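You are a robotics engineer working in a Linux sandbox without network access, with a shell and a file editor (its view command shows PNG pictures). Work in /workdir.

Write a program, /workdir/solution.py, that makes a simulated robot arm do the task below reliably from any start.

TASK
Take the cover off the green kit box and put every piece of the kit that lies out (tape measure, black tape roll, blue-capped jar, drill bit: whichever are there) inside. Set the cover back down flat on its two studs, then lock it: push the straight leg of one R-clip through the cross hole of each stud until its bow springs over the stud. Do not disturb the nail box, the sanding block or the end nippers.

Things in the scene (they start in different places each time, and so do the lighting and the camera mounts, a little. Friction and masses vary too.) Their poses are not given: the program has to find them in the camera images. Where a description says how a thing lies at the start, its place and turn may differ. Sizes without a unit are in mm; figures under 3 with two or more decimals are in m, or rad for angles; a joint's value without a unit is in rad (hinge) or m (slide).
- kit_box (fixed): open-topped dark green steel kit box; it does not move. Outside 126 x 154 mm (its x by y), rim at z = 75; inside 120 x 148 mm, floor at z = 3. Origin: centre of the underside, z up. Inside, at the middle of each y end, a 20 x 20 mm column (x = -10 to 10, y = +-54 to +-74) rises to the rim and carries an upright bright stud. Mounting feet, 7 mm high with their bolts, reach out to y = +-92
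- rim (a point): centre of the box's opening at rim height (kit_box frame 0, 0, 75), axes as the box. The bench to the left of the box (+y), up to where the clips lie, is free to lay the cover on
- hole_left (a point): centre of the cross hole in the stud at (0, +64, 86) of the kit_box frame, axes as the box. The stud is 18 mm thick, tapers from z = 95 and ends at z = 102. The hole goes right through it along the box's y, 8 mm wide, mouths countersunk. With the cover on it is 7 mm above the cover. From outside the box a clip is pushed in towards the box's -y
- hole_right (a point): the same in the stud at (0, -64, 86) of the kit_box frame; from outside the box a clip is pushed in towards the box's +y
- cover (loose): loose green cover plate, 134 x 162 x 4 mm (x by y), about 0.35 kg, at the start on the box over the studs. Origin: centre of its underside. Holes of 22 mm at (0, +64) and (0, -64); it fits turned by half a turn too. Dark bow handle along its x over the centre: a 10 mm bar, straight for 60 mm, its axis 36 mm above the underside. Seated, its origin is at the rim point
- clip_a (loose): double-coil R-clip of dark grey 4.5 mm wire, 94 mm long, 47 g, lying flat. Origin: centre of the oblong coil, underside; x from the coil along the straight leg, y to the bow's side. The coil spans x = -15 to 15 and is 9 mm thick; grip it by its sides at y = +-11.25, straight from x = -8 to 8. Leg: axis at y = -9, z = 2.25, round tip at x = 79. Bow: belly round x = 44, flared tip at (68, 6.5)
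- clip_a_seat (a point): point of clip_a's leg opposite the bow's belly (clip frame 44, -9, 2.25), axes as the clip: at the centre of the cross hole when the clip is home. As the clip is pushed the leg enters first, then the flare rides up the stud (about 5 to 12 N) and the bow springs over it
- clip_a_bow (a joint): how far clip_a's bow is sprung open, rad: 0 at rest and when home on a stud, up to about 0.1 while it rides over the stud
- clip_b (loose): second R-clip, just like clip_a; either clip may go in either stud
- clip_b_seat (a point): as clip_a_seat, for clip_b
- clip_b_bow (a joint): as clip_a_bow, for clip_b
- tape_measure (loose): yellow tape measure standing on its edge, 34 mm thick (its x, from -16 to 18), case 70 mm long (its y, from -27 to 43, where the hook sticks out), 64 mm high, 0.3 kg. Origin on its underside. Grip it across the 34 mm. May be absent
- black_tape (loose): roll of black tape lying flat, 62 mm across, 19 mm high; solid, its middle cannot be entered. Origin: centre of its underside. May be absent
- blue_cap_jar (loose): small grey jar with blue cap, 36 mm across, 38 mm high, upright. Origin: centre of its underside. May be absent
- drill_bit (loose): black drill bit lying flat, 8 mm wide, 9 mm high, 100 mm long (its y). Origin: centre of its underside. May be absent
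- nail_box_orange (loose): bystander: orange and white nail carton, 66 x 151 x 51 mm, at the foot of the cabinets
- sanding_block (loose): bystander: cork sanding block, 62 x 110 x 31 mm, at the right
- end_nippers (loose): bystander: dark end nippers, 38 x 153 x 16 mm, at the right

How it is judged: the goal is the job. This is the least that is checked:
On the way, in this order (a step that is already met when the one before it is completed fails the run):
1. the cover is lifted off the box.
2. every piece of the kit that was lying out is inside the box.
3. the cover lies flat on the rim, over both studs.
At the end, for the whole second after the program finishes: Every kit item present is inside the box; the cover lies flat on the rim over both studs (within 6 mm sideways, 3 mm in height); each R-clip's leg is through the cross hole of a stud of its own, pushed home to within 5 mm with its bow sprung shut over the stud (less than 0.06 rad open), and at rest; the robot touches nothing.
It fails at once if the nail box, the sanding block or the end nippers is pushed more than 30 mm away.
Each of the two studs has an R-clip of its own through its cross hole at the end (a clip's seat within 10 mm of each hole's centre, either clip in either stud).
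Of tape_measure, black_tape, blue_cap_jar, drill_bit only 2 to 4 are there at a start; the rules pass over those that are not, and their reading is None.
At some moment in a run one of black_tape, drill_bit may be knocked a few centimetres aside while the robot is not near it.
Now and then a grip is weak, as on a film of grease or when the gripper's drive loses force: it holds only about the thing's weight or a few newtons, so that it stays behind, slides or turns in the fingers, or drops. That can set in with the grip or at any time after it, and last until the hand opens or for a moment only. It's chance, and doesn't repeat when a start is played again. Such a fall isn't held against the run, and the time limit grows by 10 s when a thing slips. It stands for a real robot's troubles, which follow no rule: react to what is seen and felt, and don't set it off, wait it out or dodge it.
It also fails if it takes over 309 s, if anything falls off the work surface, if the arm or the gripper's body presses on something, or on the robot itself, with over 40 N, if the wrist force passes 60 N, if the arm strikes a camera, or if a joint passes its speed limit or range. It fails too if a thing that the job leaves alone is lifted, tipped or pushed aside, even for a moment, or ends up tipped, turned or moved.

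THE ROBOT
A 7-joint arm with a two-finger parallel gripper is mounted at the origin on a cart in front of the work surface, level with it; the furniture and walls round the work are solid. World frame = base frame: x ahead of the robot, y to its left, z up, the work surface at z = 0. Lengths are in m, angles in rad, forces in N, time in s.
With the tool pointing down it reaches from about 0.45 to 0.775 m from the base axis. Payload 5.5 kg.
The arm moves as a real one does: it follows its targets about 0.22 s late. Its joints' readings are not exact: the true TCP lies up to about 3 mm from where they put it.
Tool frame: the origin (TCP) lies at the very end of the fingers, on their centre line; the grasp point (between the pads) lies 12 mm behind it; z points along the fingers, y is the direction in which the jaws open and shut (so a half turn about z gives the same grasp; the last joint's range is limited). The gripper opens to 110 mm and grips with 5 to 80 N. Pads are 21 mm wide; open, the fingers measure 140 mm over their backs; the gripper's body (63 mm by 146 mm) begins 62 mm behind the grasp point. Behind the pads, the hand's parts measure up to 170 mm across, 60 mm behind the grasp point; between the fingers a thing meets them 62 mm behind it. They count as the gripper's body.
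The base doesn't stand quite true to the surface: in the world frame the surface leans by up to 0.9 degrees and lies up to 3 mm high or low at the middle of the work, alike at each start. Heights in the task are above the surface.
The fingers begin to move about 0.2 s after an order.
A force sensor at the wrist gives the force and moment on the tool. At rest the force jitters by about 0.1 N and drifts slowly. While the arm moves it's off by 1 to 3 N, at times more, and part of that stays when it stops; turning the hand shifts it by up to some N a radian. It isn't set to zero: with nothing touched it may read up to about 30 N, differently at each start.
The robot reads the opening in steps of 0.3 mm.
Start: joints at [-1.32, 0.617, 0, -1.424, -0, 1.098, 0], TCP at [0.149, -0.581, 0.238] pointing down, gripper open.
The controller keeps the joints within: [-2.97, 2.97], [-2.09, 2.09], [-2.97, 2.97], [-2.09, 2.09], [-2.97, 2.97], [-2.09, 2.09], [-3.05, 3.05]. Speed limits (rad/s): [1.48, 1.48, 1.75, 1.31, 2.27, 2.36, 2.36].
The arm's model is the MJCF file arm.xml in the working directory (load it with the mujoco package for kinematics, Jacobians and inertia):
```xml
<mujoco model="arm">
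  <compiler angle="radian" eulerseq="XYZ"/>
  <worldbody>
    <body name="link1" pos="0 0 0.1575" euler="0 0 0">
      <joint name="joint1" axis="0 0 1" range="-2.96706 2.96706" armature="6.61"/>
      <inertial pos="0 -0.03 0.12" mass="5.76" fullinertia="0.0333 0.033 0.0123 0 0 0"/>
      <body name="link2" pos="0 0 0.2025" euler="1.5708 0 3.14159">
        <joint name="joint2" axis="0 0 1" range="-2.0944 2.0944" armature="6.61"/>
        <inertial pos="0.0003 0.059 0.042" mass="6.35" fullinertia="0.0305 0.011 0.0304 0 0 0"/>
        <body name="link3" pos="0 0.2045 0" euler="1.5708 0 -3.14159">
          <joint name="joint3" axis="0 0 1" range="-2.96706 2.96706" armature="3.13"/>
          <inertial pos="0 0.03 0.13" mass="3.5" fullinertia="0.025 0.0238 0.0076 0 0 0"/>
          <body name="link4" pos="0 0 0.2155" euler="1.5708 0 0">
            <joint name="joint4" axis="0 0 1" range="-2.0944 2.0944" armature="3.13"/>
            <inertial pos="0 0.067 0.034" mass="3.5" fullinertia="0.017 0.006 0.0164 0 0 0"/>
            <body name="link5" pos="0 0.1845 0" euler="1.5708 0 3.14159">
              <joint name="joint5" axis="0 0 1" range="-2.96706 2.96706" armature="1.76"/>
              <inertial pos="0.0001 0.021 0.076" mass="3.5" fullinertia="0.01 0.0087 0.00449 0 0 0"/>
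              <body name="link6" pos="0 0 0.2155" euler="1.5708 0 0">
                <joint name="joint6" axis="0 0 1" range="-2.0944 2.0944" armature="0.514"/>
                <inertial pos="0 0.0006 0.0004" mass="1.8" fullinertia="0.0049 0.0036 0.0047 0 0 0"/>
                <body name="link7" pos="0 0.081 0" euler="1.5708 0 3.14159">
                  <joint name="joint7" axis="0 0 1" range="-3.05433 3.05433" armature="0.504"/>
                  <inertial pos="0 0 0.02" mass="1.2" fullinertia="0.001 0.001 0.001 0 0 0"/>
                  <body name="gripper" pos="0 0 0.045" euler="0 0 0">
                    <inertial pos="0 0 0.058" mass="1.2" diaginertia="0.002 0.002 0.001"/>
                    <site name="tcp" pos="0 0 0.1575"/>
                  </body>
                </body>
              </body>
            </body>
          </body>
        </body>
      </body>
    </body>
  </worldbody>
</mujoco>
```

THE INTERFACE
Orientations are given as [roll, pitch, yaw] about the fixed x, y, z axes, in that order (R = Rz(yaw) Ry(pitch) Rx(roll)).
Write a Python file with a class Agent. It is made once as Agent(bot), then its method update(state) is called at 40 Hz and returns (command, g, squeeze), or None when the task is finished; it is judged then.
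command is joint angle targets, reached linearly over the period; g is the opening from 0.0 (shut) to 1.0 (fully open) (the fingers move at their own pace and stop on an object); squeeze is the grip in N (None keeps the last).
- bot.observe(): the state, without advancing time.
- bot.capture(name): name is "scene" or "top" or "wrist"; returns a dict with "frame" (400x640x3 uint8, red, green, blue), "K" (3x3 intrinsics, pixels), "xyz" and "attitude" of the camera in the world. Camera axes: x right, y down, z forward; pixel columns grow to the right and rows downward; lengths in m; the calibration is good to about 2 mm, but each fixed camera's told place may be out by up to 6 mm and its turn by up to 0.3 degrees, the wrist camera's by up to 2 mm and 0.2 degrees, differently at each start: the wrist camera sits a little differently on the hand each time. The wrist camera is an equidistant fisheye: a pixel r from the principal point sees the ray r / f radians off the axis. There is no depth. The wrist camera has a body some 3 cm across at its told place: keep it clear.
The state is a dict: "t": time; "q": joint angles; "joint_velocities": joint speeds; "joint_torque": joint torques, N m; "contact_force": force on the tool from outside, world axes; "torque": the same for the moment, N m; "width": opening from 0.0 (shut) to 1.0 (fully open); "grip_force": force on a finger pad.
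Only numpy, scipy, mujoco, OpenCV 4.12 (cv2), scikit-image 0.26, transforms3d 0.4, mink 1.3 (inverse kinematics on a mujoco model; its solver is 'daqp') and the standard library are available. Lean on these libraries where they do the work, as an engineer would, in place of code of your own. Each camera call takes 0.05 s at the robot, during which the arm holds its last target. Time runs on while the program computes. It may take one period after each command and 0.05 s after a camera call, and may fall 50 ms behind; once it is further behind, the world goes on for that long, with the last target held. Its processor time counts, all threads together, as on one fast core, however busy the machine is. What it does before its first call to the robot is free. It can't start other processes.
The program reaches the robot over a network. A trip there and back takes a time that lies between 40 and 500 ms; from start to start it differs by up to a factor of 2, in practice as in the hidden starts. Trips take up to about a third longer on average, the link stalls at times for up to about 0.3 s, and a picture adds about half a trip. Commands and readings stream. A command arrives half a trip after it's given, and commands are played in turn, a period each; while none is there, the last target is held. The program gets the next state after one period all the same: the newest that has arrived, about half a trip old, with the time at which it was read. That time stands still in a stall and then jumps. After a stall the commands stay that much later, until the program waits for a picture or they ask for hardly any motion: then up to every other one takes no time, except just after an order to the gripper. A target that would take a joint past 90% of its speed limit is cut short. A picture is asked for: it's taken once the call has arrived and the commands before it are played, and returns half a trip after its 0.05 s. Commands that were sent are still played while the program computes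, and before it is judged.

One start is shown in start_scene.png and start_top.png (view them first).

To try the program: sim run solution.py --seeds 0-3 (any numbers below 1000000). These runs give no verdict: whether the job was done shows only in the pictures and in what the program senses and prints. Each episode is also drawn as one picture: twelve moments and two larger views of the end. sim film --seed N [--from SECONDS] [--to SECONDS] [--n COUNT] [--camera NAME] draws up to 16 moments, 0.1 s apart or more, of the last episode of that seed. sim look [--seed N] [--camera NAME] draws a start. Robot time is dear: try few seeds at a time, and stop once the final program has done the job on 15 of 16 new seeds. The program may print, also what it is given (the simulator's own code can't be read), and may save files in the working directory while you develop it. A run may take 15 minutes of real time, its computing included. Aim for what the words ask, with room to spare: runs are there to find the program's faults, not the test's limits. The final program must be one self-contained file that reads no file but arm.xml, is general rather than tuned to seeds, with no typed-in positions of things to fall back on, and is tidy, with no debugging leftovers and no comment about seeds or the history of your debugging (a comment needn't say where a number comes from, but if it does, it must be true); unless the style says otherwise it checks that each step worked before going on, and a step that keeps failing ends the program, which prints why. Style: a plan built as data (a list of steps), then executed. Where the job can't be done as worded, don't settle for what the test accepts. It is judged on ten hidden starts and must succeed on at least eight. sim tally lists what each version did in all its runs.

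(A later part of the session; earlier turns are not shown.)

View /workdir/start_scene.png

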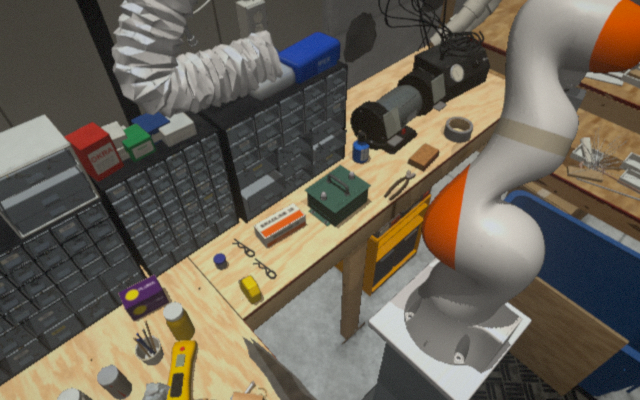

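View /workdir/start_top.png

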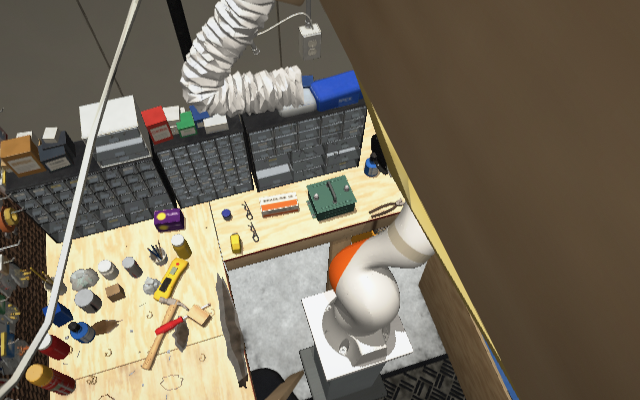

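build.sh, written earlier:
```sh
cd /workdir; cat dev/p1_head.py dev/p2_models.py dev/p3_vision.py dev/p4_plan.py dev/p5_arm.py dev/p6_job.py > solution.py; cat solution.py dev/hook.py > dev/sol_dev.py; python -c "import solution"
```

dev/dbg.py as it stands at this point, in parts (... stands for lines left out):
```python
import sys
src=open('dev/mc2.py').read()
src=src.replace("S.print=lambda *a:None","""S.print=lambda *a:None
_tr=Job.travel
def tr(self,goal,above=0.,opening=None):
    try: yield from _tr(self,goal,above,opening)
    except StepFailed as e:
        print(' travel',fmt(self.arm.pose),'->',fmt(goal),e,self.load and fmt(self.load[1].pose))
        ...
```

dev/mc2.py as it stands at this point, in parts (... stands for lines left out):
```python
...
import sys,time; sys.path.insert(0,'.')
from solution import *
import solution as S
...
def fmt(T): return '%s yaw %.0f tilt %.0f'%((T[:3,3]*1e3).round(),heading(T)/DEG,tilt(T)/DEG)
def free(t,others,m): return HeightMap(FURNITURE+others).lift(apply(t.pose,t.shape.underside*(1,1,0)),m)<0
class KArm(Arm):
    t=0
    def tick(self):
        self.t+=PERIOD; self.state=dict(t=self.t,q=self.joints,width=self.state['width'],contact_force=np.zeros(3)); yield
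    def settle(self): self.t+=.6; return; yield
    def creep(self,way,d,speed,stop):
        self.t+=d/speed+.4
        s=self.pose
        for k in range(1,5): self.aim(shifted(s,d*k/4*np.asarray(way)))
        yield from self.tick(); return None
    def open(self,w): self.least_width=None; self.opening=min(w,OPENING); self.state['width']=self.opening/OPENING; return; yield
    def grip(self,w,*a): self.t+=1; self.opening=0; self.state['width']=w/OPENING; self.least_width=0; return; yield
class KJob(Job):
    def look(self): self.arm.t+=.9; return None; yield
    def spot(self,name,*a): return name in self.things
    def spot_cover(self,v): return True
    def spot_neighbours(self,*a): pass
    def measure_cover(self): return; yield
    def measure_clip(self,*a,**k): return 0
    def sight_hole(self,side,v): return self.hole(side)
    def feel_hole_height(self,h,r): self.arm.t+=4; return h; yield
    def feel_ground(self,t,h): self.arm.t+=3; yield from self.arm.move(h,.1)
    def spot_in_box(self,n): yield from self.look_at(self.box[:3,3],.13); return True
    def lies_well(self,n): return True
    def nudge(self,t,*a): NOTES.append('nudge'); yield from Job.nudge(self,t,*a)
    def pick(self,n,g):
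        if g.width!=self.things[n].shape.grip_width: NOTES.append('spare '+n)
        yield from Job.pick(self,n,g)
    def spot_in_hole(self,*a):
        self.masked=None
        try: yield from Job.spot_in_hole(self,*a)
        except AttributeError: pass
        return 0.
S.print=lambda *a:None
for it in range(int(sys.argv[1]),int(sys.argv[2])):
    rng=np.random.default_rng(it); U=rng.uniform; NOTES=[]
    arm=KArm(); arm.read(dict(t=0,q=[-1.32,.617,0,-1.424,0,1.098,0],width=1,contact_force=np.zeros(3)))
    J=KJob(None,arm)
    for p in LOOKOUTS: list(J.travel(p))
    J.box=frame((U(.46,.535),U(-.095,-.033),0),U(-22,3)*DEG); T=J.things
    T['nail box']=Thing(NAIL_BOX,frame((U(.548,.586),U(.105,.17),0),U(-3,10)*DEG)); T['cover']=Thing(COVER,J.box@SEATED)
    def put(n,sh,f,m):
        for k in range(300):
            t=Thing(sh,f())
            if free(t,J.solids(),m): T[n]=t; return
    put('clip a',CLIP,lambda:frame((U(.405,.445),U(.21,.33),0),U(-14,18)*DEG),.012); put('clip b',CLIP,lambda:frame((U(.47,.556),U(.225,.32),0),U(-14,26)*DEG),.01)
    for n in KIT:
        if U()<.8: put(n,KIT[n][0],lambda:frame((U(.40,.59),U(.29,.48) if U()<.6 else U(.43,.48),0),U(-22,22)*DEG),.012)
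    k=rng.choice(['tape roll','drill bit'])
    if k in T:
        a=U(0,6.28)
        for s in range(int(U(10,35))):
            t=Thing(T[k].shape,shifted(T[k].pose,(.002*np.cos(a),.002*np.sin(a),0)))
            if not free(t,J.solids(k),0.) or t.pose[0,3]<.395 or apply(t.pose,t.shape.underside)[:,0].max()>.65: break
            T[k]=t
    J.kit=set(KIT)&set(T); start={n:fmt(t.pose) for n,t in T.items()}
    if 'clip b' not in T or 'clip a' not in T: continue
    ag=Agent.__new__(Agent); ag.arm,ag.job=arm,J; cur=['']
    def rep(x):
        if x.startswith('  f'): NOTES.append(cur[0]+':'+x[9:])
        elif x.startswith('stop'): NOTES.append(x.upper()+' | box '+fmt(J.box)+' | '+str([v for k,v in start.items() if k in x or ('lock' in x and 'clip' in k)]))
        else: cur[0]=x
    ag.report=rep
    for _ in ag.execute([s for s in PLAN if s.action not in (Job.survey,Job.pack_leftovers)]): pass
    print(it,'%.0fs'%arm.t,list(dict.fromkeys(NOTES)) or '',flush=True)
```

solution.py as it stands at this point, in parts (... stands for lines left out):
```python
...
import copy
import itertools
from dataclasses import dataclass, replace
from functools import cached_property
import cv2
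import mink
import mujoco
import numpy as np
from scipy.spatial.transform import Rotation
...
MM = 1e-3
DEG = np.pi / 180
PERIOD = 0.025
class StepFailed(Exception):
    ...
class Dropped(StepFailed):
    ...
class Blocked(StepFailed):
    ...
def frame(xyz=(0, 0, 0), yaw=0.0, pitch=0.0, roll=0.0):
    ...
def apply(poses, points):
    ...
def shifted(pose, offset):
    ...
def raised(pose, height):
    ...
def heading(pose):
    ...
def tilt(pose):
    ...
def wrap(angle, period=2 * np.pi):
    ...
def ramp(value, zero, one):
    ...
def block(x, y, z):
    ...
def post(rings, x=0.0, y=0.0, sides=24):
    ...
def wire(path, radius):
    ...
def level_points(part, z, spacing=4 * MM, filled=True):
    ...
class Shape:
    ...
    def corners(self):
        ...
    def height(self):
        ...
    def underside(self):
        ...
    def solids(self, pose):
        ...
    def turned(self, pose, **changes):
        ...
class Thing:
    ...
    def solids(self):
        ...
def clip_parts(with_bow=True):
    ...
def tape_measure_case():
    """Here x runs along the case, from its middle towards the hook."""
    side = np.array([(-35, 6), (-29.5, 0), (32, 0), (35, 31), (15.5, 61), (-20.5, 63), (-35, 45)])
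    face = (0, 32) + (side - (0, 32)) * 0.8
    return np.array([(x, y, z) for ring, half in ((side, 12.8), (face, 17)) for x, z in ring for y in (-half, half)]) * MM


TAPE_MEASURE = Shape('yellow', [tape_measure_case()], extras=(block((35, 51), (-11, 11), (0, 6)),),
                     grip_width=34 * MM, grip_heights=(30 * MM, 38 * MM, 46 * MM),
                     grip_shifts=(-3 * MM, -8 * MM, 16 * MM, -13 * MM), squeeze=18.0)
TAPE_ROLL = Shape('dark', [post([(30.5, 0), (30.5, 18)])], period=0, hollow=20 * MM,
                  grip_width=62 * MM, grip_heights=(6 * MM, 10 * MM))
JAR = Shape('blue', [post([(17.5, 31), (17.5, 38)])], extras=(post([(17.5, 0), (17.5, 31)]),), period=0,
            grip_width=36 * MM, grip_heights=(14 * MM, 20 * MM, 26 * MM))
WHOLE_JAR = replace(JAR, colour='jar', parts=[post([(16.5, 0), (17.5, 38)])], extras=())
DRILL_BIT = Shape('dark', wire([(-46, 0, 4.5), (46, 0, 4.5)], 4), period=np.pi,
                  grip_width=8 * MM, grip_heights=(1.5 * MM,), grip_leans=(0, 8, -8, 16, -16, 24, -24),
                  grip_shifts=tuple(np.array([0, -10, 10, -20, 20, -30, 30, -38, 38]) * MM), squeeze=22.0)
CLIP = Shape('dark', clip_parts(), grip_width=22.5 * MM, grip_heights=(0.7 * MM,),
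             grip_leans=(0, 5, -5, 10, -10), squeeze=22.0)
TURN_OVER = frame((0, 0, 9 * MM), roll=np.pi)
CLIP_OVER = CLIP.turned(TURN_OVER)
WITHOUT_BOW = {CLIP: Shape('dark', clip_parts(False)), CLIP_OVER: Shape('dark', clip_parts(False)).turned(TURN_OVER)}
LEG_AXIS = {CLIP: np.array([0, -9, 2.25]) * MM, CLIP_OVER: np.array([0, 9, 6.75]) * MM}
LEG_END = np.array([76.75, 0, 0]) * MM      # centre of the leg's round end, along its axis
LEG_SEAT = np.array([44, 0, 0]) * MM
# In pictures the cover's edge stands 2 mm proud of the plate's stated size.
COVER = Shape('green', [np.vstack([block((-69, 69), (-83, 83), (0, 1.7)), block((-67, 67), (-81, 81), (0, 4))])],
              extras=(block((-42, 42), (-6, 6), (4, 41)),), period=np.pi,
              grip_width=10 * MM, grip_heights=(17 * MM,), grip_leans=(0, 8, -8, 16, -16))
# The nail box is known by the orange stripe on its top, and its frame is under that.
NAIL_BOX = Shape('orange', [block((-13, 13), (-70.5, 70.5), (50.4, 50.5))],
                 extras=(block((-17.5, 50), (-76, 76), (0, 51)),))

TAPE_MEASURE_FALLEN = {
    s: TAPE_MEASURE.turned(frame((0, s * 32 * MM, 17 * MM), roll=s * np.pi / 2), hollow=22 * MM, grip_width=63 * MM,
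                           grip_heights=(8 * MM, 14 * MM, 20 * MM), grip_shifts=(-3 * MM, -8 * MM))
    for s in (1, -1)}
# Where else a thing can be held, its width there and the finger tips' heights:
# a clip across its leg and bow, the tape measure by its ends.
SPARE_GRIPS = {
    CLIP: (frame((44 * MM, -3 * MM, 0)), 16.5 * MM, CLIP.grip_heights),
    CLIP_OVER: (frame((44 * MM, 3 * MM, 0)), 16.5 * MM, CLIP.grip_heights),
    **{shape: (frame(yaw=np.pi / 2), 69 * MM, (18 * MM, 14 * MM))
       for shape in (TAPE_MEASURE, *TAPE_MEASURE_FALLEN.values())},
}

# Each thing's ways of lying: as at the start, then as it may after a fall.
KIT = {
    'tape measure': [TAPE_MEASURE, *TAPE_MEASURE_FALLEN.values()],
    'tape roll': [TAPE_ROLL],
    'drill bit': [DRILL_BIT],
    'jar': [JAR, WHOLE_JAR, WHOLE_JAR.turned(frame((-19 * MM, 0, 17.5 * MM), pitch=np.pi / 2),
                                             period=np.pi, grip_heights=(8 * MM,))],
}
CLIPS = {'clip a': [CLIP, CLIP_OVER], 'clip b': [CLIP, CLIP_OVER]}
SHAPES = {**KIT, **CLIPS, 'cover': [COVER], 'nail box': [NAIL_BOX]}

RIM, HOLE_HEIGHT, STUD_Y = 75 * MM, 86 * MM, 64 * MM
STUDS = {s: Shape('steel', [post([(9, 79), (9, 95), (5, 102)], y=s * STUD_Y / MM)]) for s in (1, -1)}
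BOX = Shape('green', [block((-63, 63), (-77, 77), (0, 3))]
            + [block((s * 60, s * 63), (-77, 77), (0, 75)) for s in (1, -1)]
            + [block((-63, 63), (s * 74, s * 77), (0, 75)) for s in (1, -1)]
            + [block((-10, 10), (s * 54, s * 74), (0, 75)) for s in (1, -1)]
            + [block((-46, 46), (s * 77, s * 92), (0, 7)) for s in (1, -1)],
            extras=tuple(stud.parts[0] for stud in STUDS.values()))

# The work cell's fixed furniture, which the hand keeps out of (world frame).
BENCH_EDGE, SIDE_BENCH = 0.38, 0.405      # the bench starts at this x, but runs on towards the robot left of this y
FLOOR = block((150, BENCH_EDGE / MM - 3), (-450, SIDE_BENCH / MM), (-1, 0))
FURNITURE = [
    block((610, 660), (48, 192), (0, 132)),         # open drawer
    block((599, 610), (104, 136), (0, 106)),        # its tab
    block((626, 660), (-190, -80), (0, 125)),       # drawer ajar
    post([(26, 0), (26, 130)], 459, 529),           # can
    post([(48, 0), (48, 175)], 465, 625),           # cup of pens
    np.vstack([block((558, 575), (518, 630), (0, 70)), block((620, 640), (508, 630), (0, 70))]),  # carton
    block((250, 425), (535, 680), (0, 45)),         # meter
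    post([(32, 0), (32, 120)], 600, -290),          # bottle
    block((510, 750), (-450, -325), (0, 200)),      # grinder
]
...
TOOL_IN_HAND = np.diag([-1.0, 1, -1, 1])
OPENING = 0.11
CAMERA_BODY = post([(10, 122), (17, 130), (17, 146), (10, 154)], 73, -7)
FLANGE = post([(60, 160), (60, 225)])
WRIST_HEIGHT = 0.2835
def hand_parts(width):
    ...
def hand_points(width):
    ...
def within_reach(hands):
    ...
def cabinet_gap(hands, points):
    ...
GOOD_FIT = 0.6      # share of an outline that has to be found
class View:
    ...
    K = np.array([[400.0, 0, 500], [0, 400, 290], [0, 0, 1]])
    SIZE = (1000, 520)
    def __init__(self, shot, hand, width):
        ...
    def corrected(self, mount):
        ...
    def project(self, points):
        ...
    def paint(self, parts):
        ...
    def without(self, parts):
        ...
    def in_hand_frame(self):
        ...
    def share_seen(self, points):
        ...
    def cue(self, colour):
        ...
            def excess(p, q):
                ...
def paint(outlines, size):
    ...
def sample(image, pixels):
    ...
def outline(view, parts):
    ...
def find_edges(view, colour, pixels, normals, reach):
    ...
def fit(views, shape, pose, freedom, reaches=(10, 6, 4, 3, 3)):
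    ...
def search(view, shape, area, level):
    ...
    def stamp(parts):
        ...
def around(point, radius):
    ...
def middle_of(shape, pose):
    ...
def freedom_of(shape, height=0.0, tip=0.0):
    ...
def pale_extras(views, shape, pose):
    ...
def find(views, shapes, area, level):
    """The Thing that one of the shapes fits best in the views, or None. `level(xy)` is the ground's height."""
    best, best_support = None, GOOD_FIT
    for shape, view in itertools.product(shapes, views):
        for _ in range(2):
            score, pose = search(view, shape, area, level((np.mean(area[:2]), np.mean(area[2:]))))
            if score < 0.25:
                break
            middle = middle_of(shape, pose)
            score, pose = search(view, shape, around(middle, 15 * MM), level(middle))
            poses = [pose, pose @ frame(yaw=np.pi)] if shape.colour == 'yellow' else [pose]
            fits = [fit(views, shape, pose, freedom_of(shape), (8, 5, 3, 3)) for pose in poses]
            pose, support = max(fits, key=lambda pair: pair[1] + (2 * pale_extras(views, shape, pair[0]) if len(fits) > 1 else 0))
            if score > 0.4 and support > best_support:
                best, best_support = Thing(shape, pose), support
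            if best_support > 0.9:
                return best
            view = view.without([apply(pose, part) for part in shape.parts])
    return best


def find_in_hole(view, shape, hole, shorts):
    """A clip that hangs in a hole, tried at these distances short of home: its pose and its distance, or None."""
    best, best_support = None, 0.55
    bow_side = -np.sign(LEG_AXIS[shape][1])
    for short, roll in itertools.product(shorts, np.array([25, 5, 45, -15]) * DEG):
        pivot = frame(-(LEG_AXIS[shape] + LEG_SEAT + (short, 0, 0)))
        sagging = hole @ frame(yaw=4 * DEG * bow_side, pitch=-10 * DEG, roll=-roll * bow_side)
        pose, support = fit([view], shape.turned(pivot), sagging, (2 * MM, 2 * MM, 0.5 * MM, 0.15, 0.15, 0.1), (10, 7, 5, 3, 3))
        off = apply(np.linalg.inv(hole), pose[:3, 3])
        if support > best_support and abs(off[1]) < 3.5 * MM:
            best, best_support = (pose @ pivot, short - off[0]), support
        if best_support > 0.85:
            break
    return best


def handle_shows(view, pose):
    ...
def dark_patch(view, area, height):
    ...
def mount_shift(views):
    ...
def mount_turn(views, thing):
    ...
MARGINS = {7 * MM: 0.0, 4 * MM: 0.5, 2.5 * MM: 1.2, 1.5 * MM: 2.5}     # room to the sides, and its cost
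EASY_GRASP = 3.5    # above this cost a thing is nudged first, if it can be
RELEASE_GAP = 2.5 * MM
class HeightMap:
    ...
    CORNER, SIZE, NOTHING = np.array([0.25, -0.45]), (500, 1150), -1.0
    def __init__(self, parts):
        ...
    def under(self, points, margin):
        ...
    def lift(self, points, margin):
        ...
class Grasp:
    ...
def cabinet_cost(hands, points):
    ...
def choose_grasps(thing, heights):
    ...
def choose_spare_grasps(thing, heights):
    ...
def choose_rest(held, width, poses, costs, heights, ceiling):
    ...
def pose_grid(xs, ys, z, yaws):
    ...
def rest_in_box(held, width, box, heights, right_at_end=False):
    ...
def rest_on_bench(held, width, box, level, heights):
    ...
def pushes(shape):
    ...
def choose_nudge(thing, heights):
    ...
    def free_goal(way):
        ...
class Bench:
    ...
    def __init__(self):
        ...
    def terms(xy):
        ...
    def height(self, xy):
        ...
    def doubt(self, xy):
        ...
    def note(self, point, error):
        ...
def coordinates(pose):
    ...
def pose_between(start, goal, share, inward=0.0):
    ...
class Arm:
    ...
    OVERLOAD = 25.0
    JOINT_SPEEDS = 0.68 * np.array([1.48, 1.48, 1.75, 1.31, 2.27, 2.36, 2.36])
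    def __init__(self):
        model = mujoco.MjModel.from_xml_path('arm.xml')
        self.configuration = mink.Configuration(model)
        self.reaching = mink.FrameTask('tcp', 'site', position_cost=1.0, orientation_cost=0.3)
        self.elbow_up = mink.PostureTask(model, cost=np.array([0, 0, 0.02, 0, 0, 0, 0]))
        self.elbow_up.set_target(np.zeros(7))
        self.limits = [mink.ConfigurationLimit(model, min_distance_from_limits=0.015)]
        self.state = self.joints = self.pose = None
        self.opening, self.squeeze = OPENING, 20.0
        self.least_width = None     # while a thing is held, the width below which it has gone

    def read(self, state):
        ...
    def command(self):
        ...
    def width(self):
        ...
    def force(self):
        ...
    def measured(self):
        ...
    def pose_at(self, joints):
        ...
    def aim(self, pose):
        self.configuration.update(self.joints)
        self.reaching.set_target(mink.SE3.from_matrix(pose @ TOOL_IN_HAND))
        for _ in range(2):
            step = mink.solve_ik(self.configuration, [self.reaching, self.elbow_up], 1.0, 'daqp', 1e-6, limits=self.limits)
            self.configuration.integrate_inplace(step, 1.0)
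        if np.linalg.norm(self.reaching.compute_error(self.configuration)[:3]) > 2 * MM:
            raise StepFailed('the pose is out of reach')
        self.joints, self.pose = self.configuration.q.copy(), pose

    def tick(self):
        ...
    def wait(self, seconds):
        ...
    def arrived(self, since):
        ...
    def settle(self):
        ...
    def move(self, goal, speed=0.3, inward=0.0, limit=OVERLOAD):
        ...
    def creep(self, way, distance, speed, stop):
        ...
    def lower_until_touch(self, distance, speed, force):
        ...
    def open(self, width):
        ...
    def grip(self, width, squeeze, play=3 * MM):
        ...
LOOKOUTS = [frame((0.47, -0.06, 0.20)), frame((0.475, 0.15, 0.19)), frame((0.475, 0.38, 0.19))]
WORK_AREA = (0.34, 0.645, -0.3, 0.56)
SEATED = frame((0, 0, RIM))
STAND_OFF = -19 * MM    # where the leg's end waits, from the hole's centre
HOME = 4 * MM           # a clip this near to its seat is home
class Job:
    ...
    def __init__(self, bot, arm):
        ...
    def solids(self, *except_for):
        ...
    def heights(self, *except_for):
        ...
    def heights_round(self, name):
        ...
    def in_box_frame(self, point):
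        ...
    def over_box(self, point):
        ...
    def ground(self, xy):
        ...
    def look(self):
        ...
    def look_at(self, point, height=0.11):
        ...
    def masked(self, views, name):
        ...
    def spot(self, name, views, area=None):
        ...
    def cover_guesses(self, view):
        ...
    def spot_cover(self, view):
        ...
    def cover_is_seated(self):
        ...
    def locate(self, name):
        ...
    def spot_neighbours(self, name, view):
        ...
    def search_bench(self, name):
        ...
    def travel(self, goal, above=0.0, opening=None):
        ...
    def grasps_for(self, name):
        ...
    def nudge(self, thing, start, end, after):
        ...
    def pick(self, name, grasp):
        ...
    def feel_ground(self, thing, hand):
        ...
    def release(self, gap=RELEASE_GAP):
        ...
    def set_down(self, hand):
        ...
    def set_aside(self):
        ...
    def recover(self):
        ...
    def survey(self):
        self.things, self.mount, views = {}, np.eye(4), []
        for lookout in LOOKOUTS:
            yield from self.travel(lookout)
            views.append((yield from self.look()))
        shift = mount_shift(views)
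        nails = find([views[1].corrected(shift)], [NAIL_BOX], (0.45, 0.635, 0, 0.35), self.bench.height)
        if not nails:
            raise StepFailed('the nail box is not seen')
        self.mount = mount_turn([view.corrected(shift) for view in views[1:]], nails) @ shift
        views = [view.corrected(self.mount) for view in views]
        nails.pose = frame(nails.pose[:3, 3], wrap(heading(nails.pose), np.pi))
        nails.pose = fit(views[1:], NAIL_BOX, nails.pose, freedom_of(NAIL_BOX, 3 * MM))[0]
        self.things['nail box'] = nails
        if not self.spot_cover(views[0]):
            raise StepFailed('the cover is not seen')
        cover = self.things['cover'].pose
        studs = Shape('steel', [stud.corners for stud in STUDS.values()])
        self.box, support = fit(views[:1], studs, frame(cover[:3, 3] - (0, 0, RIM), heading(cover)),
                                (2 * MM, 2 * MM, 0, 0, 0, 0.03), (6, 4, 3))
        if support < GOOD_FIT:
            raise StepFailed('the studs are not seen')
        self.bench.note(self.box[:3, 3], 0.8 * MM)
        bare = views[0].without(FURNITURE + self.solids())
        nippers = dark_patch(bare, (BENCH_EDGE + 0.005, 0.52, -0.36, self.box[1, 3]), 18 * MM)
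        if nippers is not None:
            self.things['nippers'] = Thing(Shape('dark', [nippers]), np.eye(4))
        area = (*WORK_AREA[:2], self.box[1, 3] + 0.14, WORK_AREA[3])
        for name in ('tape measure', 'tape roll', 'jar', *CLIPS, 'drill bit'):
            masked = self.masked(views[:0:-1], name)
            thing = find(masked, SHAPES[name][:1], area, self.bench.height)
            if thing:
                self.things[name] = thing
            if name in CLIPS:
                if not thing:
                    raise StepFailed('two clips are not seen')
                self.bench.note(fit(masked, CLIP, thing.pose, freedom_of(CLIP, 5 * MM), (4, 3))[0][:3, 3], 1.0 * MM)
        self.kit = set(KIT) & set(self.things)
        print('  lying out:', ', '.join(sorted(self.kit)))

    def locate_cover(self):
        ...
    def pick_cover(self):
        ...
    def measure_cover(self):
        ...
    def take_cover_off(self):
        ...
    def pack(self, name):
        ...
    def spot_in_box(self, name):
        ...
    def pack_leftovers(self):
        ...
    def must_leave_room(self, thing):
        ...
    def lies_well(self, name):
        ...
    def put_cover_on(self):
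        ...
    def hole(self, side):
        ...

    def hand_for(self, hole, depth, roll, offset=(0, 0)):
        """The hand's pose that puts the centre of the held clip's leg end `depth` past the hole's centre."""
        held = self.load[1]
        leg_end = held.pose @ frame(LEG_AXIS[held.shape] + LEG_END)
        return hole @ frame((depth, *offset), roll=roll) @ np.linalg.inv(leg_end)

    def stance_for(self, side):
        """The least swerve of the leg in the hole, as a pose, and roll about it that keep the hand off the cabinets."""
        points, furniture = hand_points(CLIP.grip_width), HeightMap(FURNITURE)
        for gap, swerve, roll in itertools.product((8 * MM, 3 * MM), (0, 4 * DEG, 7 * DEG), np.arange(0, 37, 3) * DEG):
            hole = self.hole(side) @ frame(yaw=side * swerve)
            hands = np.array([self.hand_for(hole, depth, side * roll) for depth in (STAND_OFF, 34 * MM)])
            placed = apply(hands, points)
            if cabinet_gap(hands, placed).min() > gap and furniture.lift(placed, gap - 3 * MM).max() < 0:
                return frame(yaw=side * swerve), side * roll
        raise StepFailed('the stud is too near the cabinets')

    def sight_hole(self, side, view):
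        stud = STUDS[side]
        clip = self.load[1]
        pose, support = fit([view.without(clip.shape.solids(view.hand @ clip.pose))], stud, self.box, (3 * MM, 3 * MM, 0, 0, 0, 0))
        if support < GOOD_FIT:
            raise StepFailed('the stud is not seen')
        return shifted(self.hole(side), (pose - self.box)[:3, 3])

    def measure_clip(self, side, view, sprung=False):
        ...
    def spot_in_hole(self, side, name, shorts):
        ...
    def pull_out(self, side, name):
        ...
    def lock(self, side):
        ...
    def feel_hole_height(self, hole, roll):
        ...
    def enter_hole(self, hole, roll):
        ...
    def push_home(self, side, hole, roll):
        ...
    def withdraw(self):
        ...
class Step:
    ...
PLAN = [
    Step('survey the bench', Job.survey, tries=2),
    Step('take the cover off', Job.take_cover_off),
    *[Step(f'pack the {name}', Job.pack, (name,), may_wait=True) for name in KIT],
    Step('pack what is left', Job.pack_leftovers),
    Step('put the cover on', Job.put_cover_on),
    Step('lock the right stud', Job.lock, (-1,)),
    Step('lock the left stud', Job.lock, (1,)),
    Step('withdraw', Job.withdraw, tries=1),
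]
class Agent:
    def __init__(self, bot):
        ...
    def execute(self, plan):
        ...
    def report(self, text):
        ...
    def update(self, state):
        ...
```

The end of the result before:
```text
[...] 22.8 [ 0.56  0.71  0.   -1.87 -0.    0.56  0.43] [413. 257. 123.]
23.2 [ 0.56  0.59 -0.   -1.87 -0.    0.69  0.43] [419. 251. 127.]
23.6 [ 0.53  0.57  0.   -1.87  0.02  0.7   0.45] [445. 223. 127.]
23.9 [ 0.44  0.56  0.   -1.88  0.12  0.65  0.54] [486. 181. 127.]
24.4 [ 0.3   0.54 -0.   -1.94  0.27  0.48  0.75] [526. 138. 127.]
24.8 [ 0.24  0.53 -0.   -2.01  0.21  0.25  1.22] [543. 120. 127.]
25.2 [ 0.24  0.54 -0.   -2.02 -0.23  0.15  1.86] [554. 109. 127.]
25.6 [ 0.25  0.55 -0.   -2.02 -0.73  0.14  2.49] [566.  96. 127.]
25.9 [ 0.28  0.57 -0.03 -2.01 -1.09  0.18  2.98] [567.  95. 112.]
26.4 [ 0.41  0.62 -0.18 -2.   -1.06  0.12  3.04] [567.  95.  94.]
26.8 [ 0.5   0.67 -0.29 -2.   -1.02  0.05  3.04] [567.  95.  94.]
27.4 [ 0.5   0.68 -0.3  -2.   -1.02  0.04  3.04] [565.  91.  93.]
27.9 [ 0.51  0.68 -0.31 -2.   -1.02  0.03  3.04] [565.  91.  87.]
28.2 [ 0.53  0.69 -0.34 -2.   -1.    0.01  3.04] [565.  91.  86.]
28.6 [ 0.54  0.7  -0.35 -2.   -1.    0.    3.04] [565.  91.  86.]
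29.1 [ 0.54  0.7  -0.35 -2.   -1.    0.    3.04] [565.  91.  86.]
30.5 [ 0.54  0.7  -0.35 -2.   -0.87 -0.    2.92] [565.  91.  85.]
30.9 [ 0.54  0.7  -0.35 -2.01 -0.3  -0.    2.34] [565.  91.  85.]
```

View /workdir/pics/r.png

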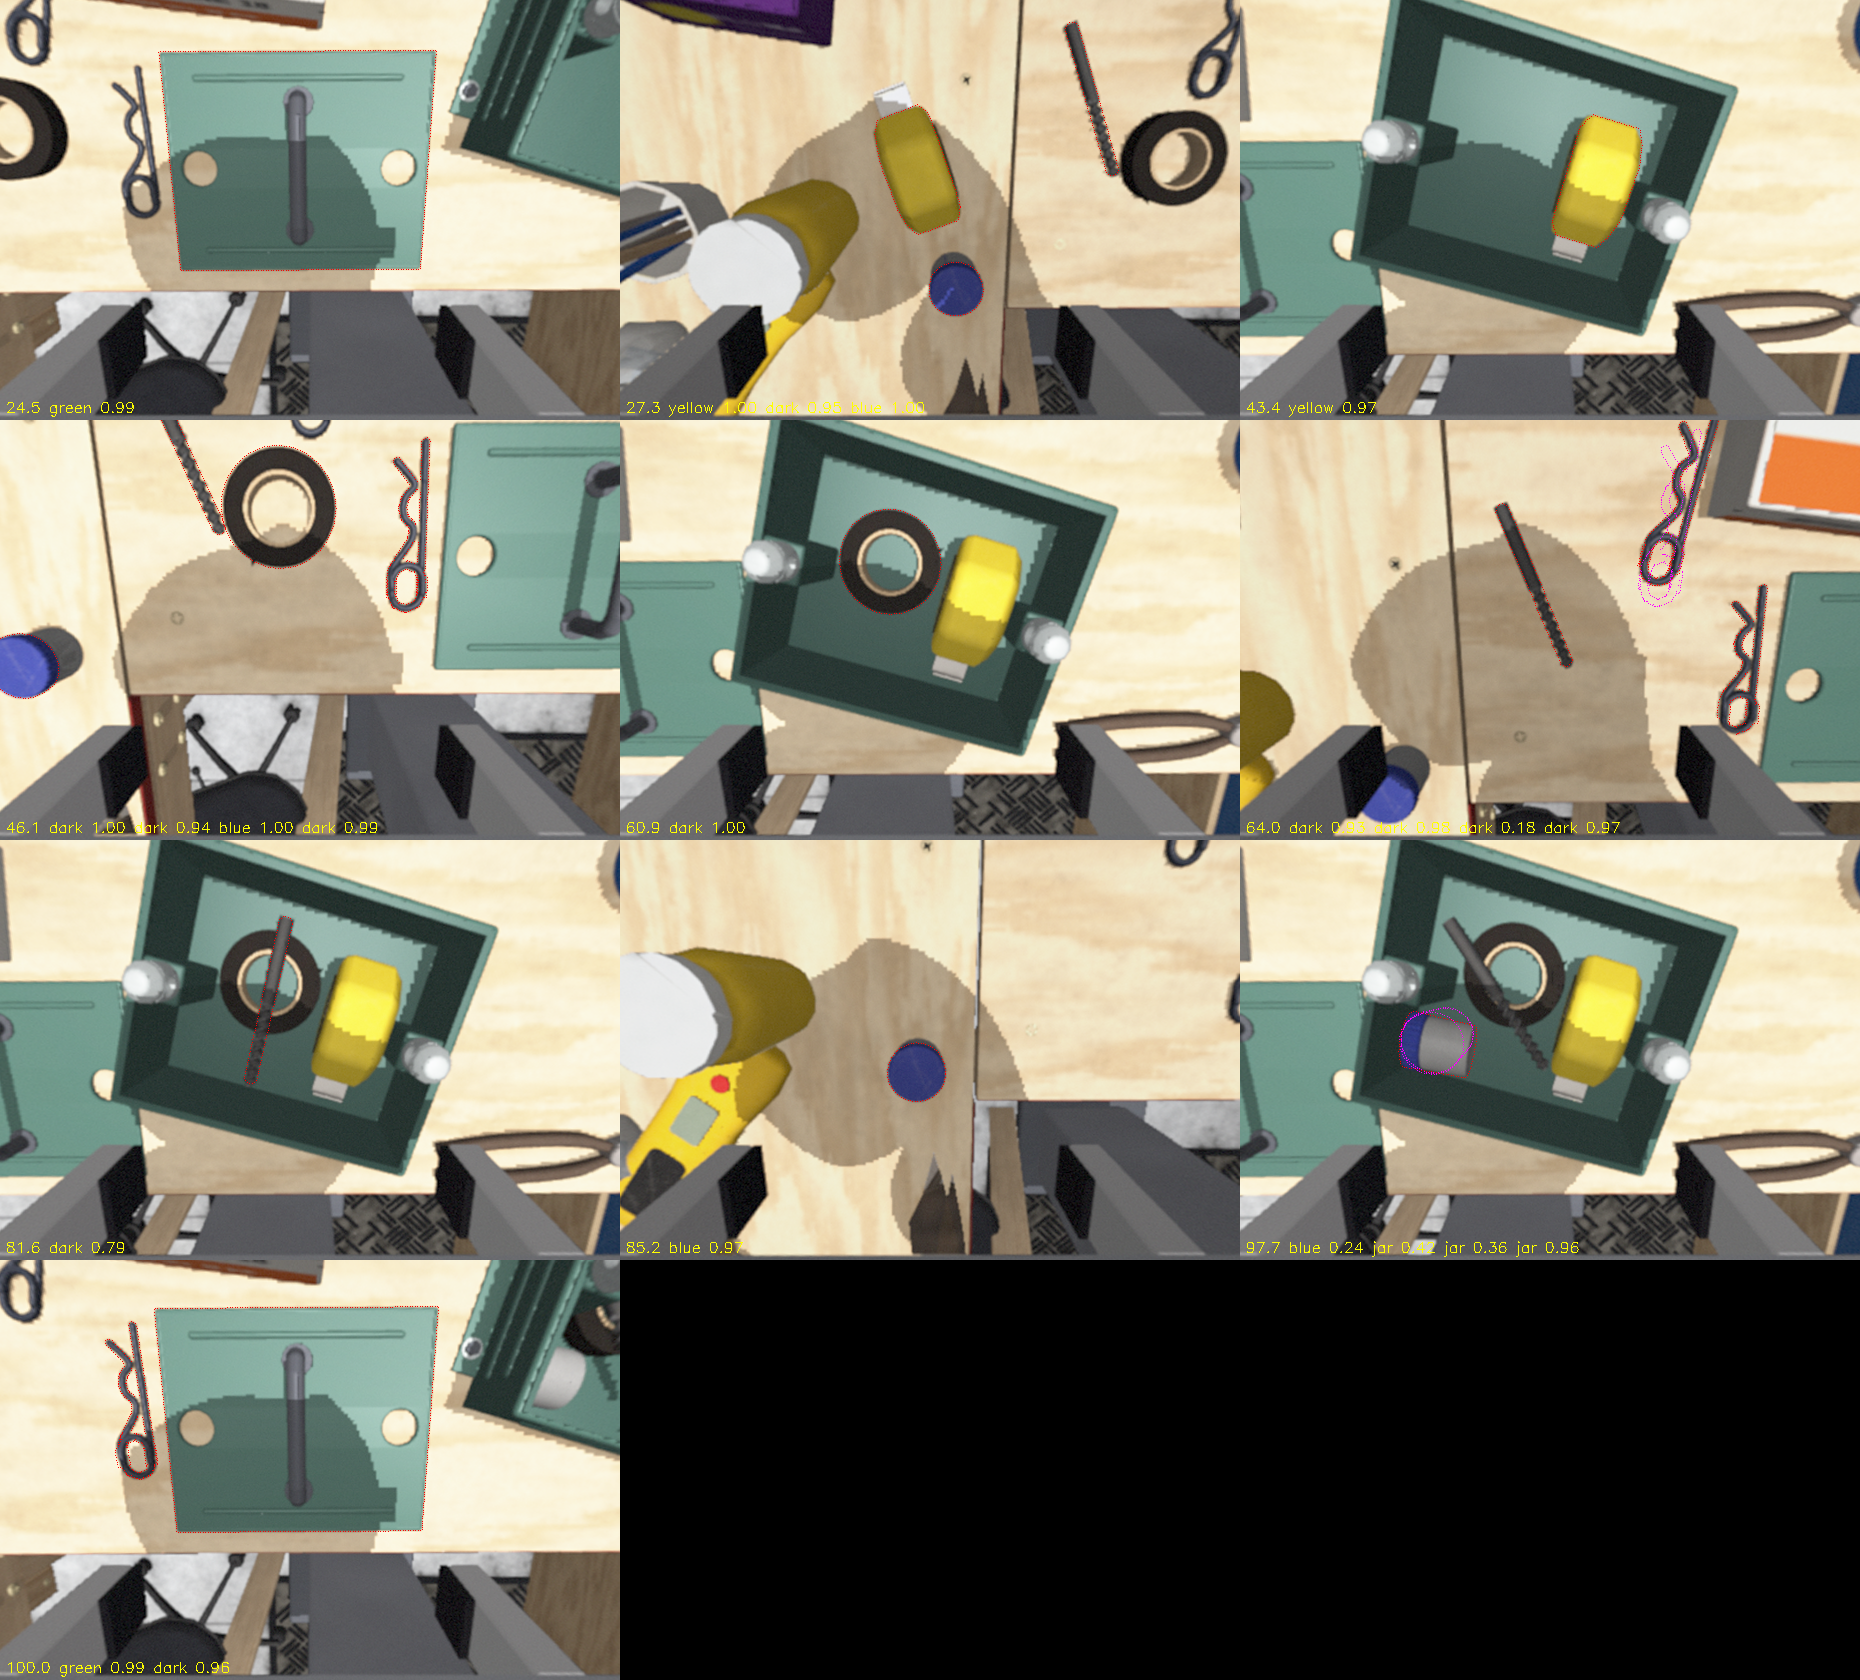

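```bash
cd /workdir && python - <<'E'
exec(open('dev/ed.py').read())
sub(A,"""        self.elbow_up = mink.PostureTask(model, cost=np.array([0, 0, 0.02, 0, 0, 0, 0]))
        self.elbow_up.set_target(np.zeros(7))
""","""        # The elbow stays up, but swings aside rather than let the forearm spin when the wrist is straight.
        self.posture = mink.PostureTask(model, cost=np.array([0, 0, 0.004, 0, 0.003, 0, 0]))
        self.posture.set_target(np.zeros(7))
""")
sub(A,"""            step = mink.solve_ik(self.configuration, [self.reaching, self.elbow_up], 1.0, 'daqp', 1e-6, limits=self.limits)
""","""            step = mink.solve_ik(self.configuration, [self.reaching, self.posture], 1.0, 'daqp', 1e-5,
                                 limits=self.limits)
""")
sub(M,"(48, 192), (0, 132)","(48, 192), (0, 140)")
s=open('dev/mc2.py').read()
s=s.replace("    def settle(self): self.t","""    def aim(self,p):
        Arm.aim(self,p); e=self.reaching.compute_error(self.configuration); q=abs(self.joints)
        ST[:]=np.maximum(ST,[np.linalg.norm(e[:3])*1e3,np.linalg.norm(e[3:])/DEG,q[2],q[3],q[4],q[6]])
    def settle(self): self.t""").replace("NOTES=[]\n","NOTES=[]; ST=np.zeros(6)\n").replace("print(it,'%.0fs'%arm.t,","print(it,'%.0fs'%arm.t,'ST',*ST.round(2),'|',")
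open('dev/mc2.py','w').write(s)
E
sh dev/build.sh; for i in 0 1 2 3; do OMP_NUM_THREADS=1 OPENBLAS_NUM_THREADS=1 timeout 1500 python dev/mc2.py $((i*40)) $((i*40+40)) > data/mc$i.txt 2>&1 & done; wait; cat data/mc?.txt | wc -l; cat data/mc?.txt | grep ":\|Error\|line" | cut -c1-260; cat data/mc?.txt | awk '{for(i=4;i<10;i++) if($i>m[i]) m[i]=$i} END{for(i=4;i<10;i++) printf "%s ",m[i]}'
```

```text
160
10 76s ST 0.0 0.0 0.0 2.06 0.0 1.75 | ['pack the drill bit: there is no room to grip drill bit', "STOPPED: COULD NOT PACK THE DRILL BIT | box [532. -82.   0.] yaw -1 tilt 0 | ['[589. 322.   0.] yaw -10 tilt 0']"]
29 130s ST 0.02 0.01 0.42 2.06 0.39 1.91 | ['pack the drill bit: the drill bit had to be laid aside for a better grip']
41 171s ST 0.0 0.0 0.1 2.01 0.14 1.9 | ['spare tape measure', 'lock the left stud: the stud is too near the cabinets', "STOPPED: COULD NOT LOCK THE LEFT STUD | box [532. -47.   0.] yaw -19 tilt 0 | ['[425. 282.   0.] yaw -3 tilt 0', '[523. 295.   0.] yaw 20 ti
55 137s ST 1.89 0.3 0.53 2.08 0.25 2.41 | ['spare tape measure', 'lock the left stud: the pose is out of reach']
66 183s ST 0.0 0.0 0.08 2.03 0.14 1.97 | ['lock the left stud: the stud is too near the cabinets', "STOPPED: COULD NOT LOCK THE LEFT STUD | box [529. -52.   0.] yaw -20 tilt 0 | ['[409. 263.   0.] yaw 1 tilt 0', '[548. 300.   0.] yaw 7 tilt 0']"]
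75 161s ST 0.0 0.0 0.22 2.06 0.18 1.97 | ['pack the drill bit: the drill bit had to be laid aside for a better grip']
80 168s ST 1.87 0.27 0.65 2.08 0.2 2.46 | ['lock the left stud: the pose is out of reach', 'lock the left stud: there is no free path', "STOPPED: COULD NOT LOCK THE LEFT STUD | box [515. -94.   0.] yaw -21 tilt 0 | ['[431. 303.   0.] yaw 10 tilt 0', '[522. 253
82 183s ST 0.0 0.0 0.09 1.99 0.15 1.9 | ['spare tape measure', 'lock the left stud: the stud is too near the cabinets', "STOPPED: COULD NOT LOCK THE LEFT STUD | box [535. -42.   0.] yaw -17 tilt 0 | ['[414. 247.   0.] yaw 16 tilt 0', '[513. 297.   0.] yaw -8 t
93 286s ST 1.7 0.24 0.54 2.08 0.23 2.06 | ['lock the left stud: the pose is out of reach', "STOPPED: COULD NOT LOCK THE LEFT STUD | box [534. -61.   0.] yaw -11 tilt 0 | ['[444. 263.   0.] yaw 10 tilt 0', '[473. 318.   0.] yaw 26 tilt 0']"]
98 179s ST 0.0 0.0 0.14 2.07 0.18 1.6 | ['spare tape measure', 'lock the left stud: the stud is too near the cabinets', "STOPPED: COULD NOT LOCK THE LEFT STUD | box [531. -42.   0.] yaw -20 tilt 0 | ['[416. 215.   0.] yaw -5 tilt 0', '[504. 240.   0.] yaw -13 
104 293s ST 1.59 0.23 0.59 2.08 0.23 2.19 | ['nudge', 'lock the left stud: the pose is out of reach', "STOPPED: COULD NOT LOCK THE LEFT STUD | box [523. -52.   0.] yaw -17 tilt 0 | ['[434. 260.   0.] yaw 7 tilt 0', '[541. 231.   0.] yaw 8 tilt 0']"]
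105 162s ST 1.58 0.24 0.68 2.08 0.19 2.55 | ['spare tape measure', 'lock the left stud: the pose is out of reach', 'lock the left stud: there is no free path', "STOPPED: COULD NOT LOCK THE LEFT STUD | box [508. -34.   0.] yaw -20 tilt 0 | ['[440. 275.   0.] ya
134 44s ST 0.0 0.0 0.0 2.05 0.0 1.51 | ['pack the drill bit: there is no room to grip drill bit', "STOPPED: COULD NOT PACK THE DRILL BIT | box [533. -64.   0.] yaw -8 tilt 0 | ['[589. 467.   0.] yaw -22 tilt 0']"]
147 77s ST 0.0 0.0 0.0 2.02 0.0 1.62 | ['pack the tape roll: there is no room to grip tape roll', "STOPPED: COULD NOT PACK THE TAPE ROLL | box [534. -47.   0.] yaw -6 tilt 0 | ['[513. 507.   0.] yaw 22 tilt 0']"]
1.89 0.3 0.68 2.08 0.5 2.87
```

```bash
cd /workdir && python - <<'E'
exec(open('dev/ed.py').read())
cut(J,"    def stance_for(","    def sight_hole",'''    def stance_for(self, side):
        """The least swerve of the leg in the hole, and roll about it, that keep the hand off the cabinets."""
        points, furniture = hand_points(CLIP.grip_width), HeightMap(FURNITURE)
        stances = sorted(itertools.product((0, 4, 7), range(0, 34, 3)), key=lambda pair: 4 * pair[0] + pair[1])
        for gap, (swerve, roll) in itertools.product((8 * MM, 5 * MM, 3 * MM), side * DEG * np.array(stances)):
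            hole = self.hole(side) @ frame(yaw=swerve)
            hands = np.array([self.hand_for(hole, depth, roll) for depth in (STAND_OFF, 34 * MM)])
            placed = apply(hands, points)
            clear = cabinet_gap(hands, placed).min() > gap and furniture.lift(placed, gap - 3 * MM).max() < 0
            if clear and within_reach(np.array([*hands, hands[1] @ frame((0, 0, 20 * MM))])).all():
                return frame(yaw=swerve), roll
        raise StepFailed('the stud is too near the cabinets')

''')
E
sh dev/build.sh; python - <<'E'
from solution import *
J=Job(None,None); J.load=('c',Thing(CLIP,frame((0,0,-.0007))))
for y in (-.04,-.065,-.09):
  print('y',y)
  for x in (.46,.48,.50,.51,.52,.53,.535):
    row=[]
    for yaw in (2,-8,-11,-14,-17,-20,-22):
        J.box=frame((x,y,0),yaw*DEG)
        try: s,r=J.stance_for(1); row.append('%d/%2d'%(round(heading(s)/DEG),round(r/DEG)))
        except StepFailed: row.append(' -- ')
        try: s,r=J.stance_for(-1); row[-1]+='' if r==0 and heading(s)==0 else 'R%d/%d'%(round(heading(s)/DEG),round(r/DEG))
        except StepFailed: row[-1]+='R--'
    print(x,row)
E
```

```text
y -0.04
0.46 ['0/ 0', '0/ 0', '0/ 0', '0/ 0', '0/ 0', '0/ 0', '0/ 0']
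0.48 ['0/ 0', '0/ 0', '0/ 0', '0/ 0', '0/ 0', '0/ 0', '0/ 0']
0.5 ['0/ 0', '0/ 0', '0/ 0', '0/ 0', '0/ 6', '0/12', '4/ 9']
0.51 ['0/ 0', '0/ 0', '0/ 0', '0/ 6', '0/12', '4/21', '7/24']
0.52 ['0/ 0', '0/ 3', '0/ 6', '0/24', '7/ 9', '7/30', ' -- ']
0.53 ['0/ 0', '0/ 9', '4/ 9', '7/12', '7/30', ' -- ', ' -- ']
0.535 ['0/ 0', '0/12', '4/21', '7/24', ' -- ', ' -- ', ' -- ']
y -0.065
0.46 ['0/ 0', '0/ 0', '0/ 0', '0/ 0', '0/ 0', '0/ 0', '0/ 0']
0.48 ['0/ 0', '0/ 0', '0/ 0', '0/ 0', '0/ 0', '0/ 0', '0/ 0']
0.5 ['0/ 0', '0/ 0', '0/ 0', '0/ 0', '0/ 6', '0/12', '0/15']
0.51 ['0/ 0', '0/ 0', '0/ 0', '0/ 6', '0/12', '0/18', '0/24']
0.52 ['0/ 0', '0/ 3', '0/ 6', '0/12', '0/18', '4/21', '7/21']
0.53 ['0/ 0', '0/ 9', '0/15', '0/21', '4/27', '7/27', ' -- ']
0.535 ['0/ 0', '0/12', '0/18', '4/18', '7/24', ' -- ', ' -- ']
y -0.09
0.46 ['0/ 0', '0/ 0', '0/ 0', '0/ 0', '0/ 0', '0/ 0', '0/ 0']
0.48 ['0/ 0', '0/ 0', '0/ 0', '0/ 0', '0/ 0', '0/ 0', '0/ 0']
0.5 ['0/ 0', '0/ 0', '0/ 0', '0/ 0', '0/ 6', '0/12', '0/15']
0.51 ['0/ 0', '0/ 0', '0/ 0', '0/ 6', '0/12', '0/18', '0/24']
0.52 ['0/ 0', '0/ 3', '0/ 6', '0/12', '0/18', '4/21', '7/21']
0.53 ['0/ 0', '0/ 9', '0/15', '0/21', '4/27', '7/27', ' -- ']
0.535 ['0/ 0', '0/12', '0/18', '4/18', '7/24', ' -- ', ' -- ']
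```

```bash
cd /workdir && awk 'length>120{print FILENAME": "$0}' dev/p[1-6]_*.py
```

```text
dev/p2_models.py:     return np.array([(x, y, z) for ring, half in ((side, 12.8), (face, 17)) for x, z in ring for y in (-half, half)]) * MM
dev/p3_vision.py:             pose, support = max(fits, key=lambda pair: pair[1] + (2 * pale_extras(views, shape, pair[0]) if len(fits) > 1 else 0))
dev/p3_vision.py:         pose, support = fit([view], shape.turned(pivot), sagging, (2 * MM, 2 * MM, 0.5 * MM, 0.15, 0.15, 0.1), (10, 7, 5, 3, 3))
dev/p4_plan.py:     costs = turn + 0.5 * crowding + 1.5 * ramp(poses[:, 0, 3], BENCH_EDGE + 0.07, BENCH_EDGE + 0.03) + 2 * poses[:, 1, 3]
dev/p4_plan.py:             cost += min((penalty for margin, penalty in MARGINS.items() if heights.lift(placed, margin).max() < 0), default=np.inf)
dev/p6_job.py:         """Bring a thing's pose up to date from the views, searching `area` if it has moved. Returns whether it is seen."""
dev/p6_job.py:                 found = self.spot(name, [view], (*WORK_AREA[:2], lookout[1, 3] - 0.22, min(lookout[1, 3] + 0.2, WORK_AREA[3])))
dev/p6_job.py:                 if self.load[0] in CLIPS and self.picked_at is not None and np.linalg.norm((arm.pose - self.picked_at)[:2, 3]) < MM:
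dev/p6_job.py:         pose, support = fit([view.without(clip.shape.solids(view.hand @ clip.pose))], stud, self.box, (3 * MM, 3 * MM, 0, 0, 0, 0))
dev/p6_job.py:         hands = [frame(coil, heading(clip.pose), roll=side * roll * DEG) @ frame((0, 0, -10 * MM)) for roll in range(0, 31, 5)]
dev/p6_job.py:             if (yield from arm.creep(way, distance, 10 * MM, lambda: np.linalg.norm(arm.force - unloaded) > 28)) is not None:
```

```bash
cd /workdir && python - <<'E'
exec(open('dev/ed.py').read())
sub(M,"    return np.array([(x, y, z) for ring, half in ((side, 12.8), (face, 17)) for x, z in ring for y in (-half, half)]) * MM","    rings = ((side, 12.8), (face, 17))\n    return np.array([(x, y, z) for ring, half in rings for x, z in ring for y in (-half, half)]) * MM")
cut(V,"            poses = [pose, pose @ frame(yaw=np.pi)] if","            if score > 0.4",'''            fits = [fit(views, shape, pose, freedom_of(shape), (8, 5, 3, 3))]
            if shape.colour == 'yellow':    # its pale hook tells the tape measure's ends apart
                fits.append(fit(views, shape, pose @ frame(yaw=np.pi), freedom_of(shape), (8, 5, 3, 3)))
                fits.sort(key=lambda pair: -pair[1] - 2 * pale_extras(views, shape, pair[0]))
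            pose, support = fits[0]
''')
sub(V,"sagging, (2 * MM, 2 * MM, 0.5 * MM, 0.15, 0.15, 0.1), (10, 7, 5, 3, 3))","sagging, freedom, (10, 7, 5, 3, 3))")
sub(V,"    bow_side = -np.sign(LEG_AXIS[shape][1])\n","    bow_side, freedom = -np.sign(LEG_AXIS[shape][1]), (2 * MM, 2 * MM, 0.5 * MM, 0.15, 0.15, 0.1)\n")
sub(P,"    costs = turn + 0.5 * crowding + 1.5 * ramp(poses[:, 0, 3], BENCH_EDGE + 0.07, BENCH_EDGE + 0.03) + 2 * poses[:, 1, 3]","    near_edge = ramp(poses[:, 0, 3], BENCH_EDGE + 0.07, BENCH_EDGE + 0.03)\n    costs = turn + 0.5 * crowding + 1.5 * near_edge + 2 * poses[:, 1, 3]")
sub(P,"heights.lift(placed, margin).max() < 0), default=np.inf)","heights.lift(placed, margin).max() < 0),\n                        default=np.inf)")
sub(J,"Bring a thing's pose up to date from the views, searching `area` if it has moved.","Bring a thing's pose up to date, searching `area` if it has moved.")
sub(J,"                found = self.spot(name, [view], (*WORK_AREA[:2], lookout[1, 3] - 0.22, min(lookout[1, 3] + 0.2, WORK_AREA[3])))","                y = lookout[1, 3]\n                found = self.spot(name, [view], (*WORK_AREA[:2], y - 0.22, min(y + 0.2, WORK_AREA[3])))")
sub(J,"                if self.load[0] in CLIPS and self.picked_at is not None and np.linalg.norm((arm.pose - self.picked_at)[:2, 3]) < MM:","                only_lifted = self.picked_at is not None and np.linalg.norm((arm.pose - self.picked_at)[:2, 3]) < MM\n                if self.load[0] in CLIPS and only_lifted:")
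cut(J,"        stud = STUDS[side]\n","        if support < GOOD_FIT:\n            raise StepFailed('the stud is not",'''        clip = self.load[1]
        view = view.without(clip.shape.solids(view.hand @ clip.pose))
        pose, support = fit([view], STUDS[side], self.box, (3 * MM, 3 * MM, 0, 0, 0, 0))
''')
sub(J,"@ frame((0, 0, -10 * MM)) for roll in range(0, 31, 5)]","@ frame((0, 0, -10 * MM))\n                 for roll in range(0, 31, 5)]")
sub(J,"            if (yield from arm.creep(way, distance, 10 * MM, lambda: np.linalg.norm(arm.force - unloaded) > 28)) is not None:","            jammed = yield from arm.creep(way, distance, 10 * MM, lambda: np.linalg.norm(arm.force - unloaded) > 28)\n            if jammed is not None:")
E
sh dev/build.sh; awk 'length>120' solution.py
(cat dev/sol_dev.py dev/inject.py; echo "keep('survey','lock the left'); FAULTS=[]; Job.stance_for=lambda s,side:(frame(yaw=7*DEG),27*DEG)") > dev/test_stance.py
(sim run dev/test_stance.py --seeds 7 > data/o1.txt 2>&1 &
for i in 0 1 2; do OMP_NUM_THREADS=1 OPENBLAS_NUM_THREADS=1 timeout 1500 python dev/mc2.py $((50+i*40)) $((i*40+90)) > data/mc$i.txt 2>&1 & done; wait); cat data/o1.txt; cat data/mc[012].txt | wc -l; cat data/mc[012].txt | grep ":\|Error\|line" | cut -c1-250
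```

```text
seed 7: ran (47.59 s, 3.02 s of it while the program computed)
  peaks (forces smoothed over 0.04 s; joint_speed as a share of its limit): {'wrist_N': 10.55, 'joint_speed': 0.63}
  printed:
      0.0 s  survey the bench
      lying out: drill bit, tape measure, tape roll
      8.2 s  lock the left stud
      the clip is 1.0 mm from home
     45.7 s  done: the kit is packed and locked
    TAG 36236762 mount [-0.5 -0.4 -0.6] yaw -0.7 rp [0. 0.] box [527.9 -61.   -1. ] yaw -15.4 rp [0. 0.]
seed 7 drawn, picture: /workdir/pics/film_40_7.png
1 run
120
66 183s ST 0.0 0.0 0.08 2.03 0.14 1.97 | ['lock the left stud: the stud is too near the cabinets', "STOPPED: COULD NOT LOCK THE LEFT STUD | box [529. -52.   0.] yaw -20 tilt 0 | ['[409. 263.   0.] yaw 1 tilt 0', '[548. 300.   0.] yaw 7 tilt 0']"]
75 161s ST 0.0 0.0 0.22 2.06 0.18 1.97 | ['pack the drill bit: the drill bit had to be laid aside for a better grip']
82 183s ST 0.0 0.0 0.09 1.99 0.15 1.9 | ['spare tape measure', 'lock the left stud: the stud is too near the cabinets', "STOPPED: COULD NOT LOCK THE LEFT STUD | box [535. -42.   0.] yaw -17 tilt 0 | ['[414. 247.   0.] yaw 16 tilt 0', '[513. 297.   0.
98 179s ST 0.0 0.0 0.14 2.07 0.18 1.6 | ['spare tape measure', 'lock the left stud: the stud is too near the cabinets', "STOPPED: COULD NOT LOCK THE LEFT STUD | box [531. -42.   0.] yaw -20 tilt 0 | ['[416. 215.   0.] yaw -5 tilt 0', '[504. 240.   0.
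134 44s ST 0.0 0.0 0.0 2.05 0.0 1.51 | ['pack the drill bit: there is no room to grip drill bit', "STOPPED: COULD NOT PACK THE DRILL BIT | box [533. -64.   0.] yaw -8 tilt 0 | ['[589. 467.   0.] yaw -22 tilt 0']"]
147 77s ST 0.0 0.0 0.0 2.02 0.0 1.62 | ['pack the tape roll: there is no room to grip tape roll', "STOPPED: COULD NOT PACK THE TAPE ROLL | box [534. -47.   0.] yaw -6 tilt 0 | ['[513. 507.   0.] yaw 22 tilt 0']"]
169 160s ST 0.01 0.01 0.39 2.03 0.37 1.95 | ['pack the drill bit: the drill bit had to be laid aside for a better grip']
```

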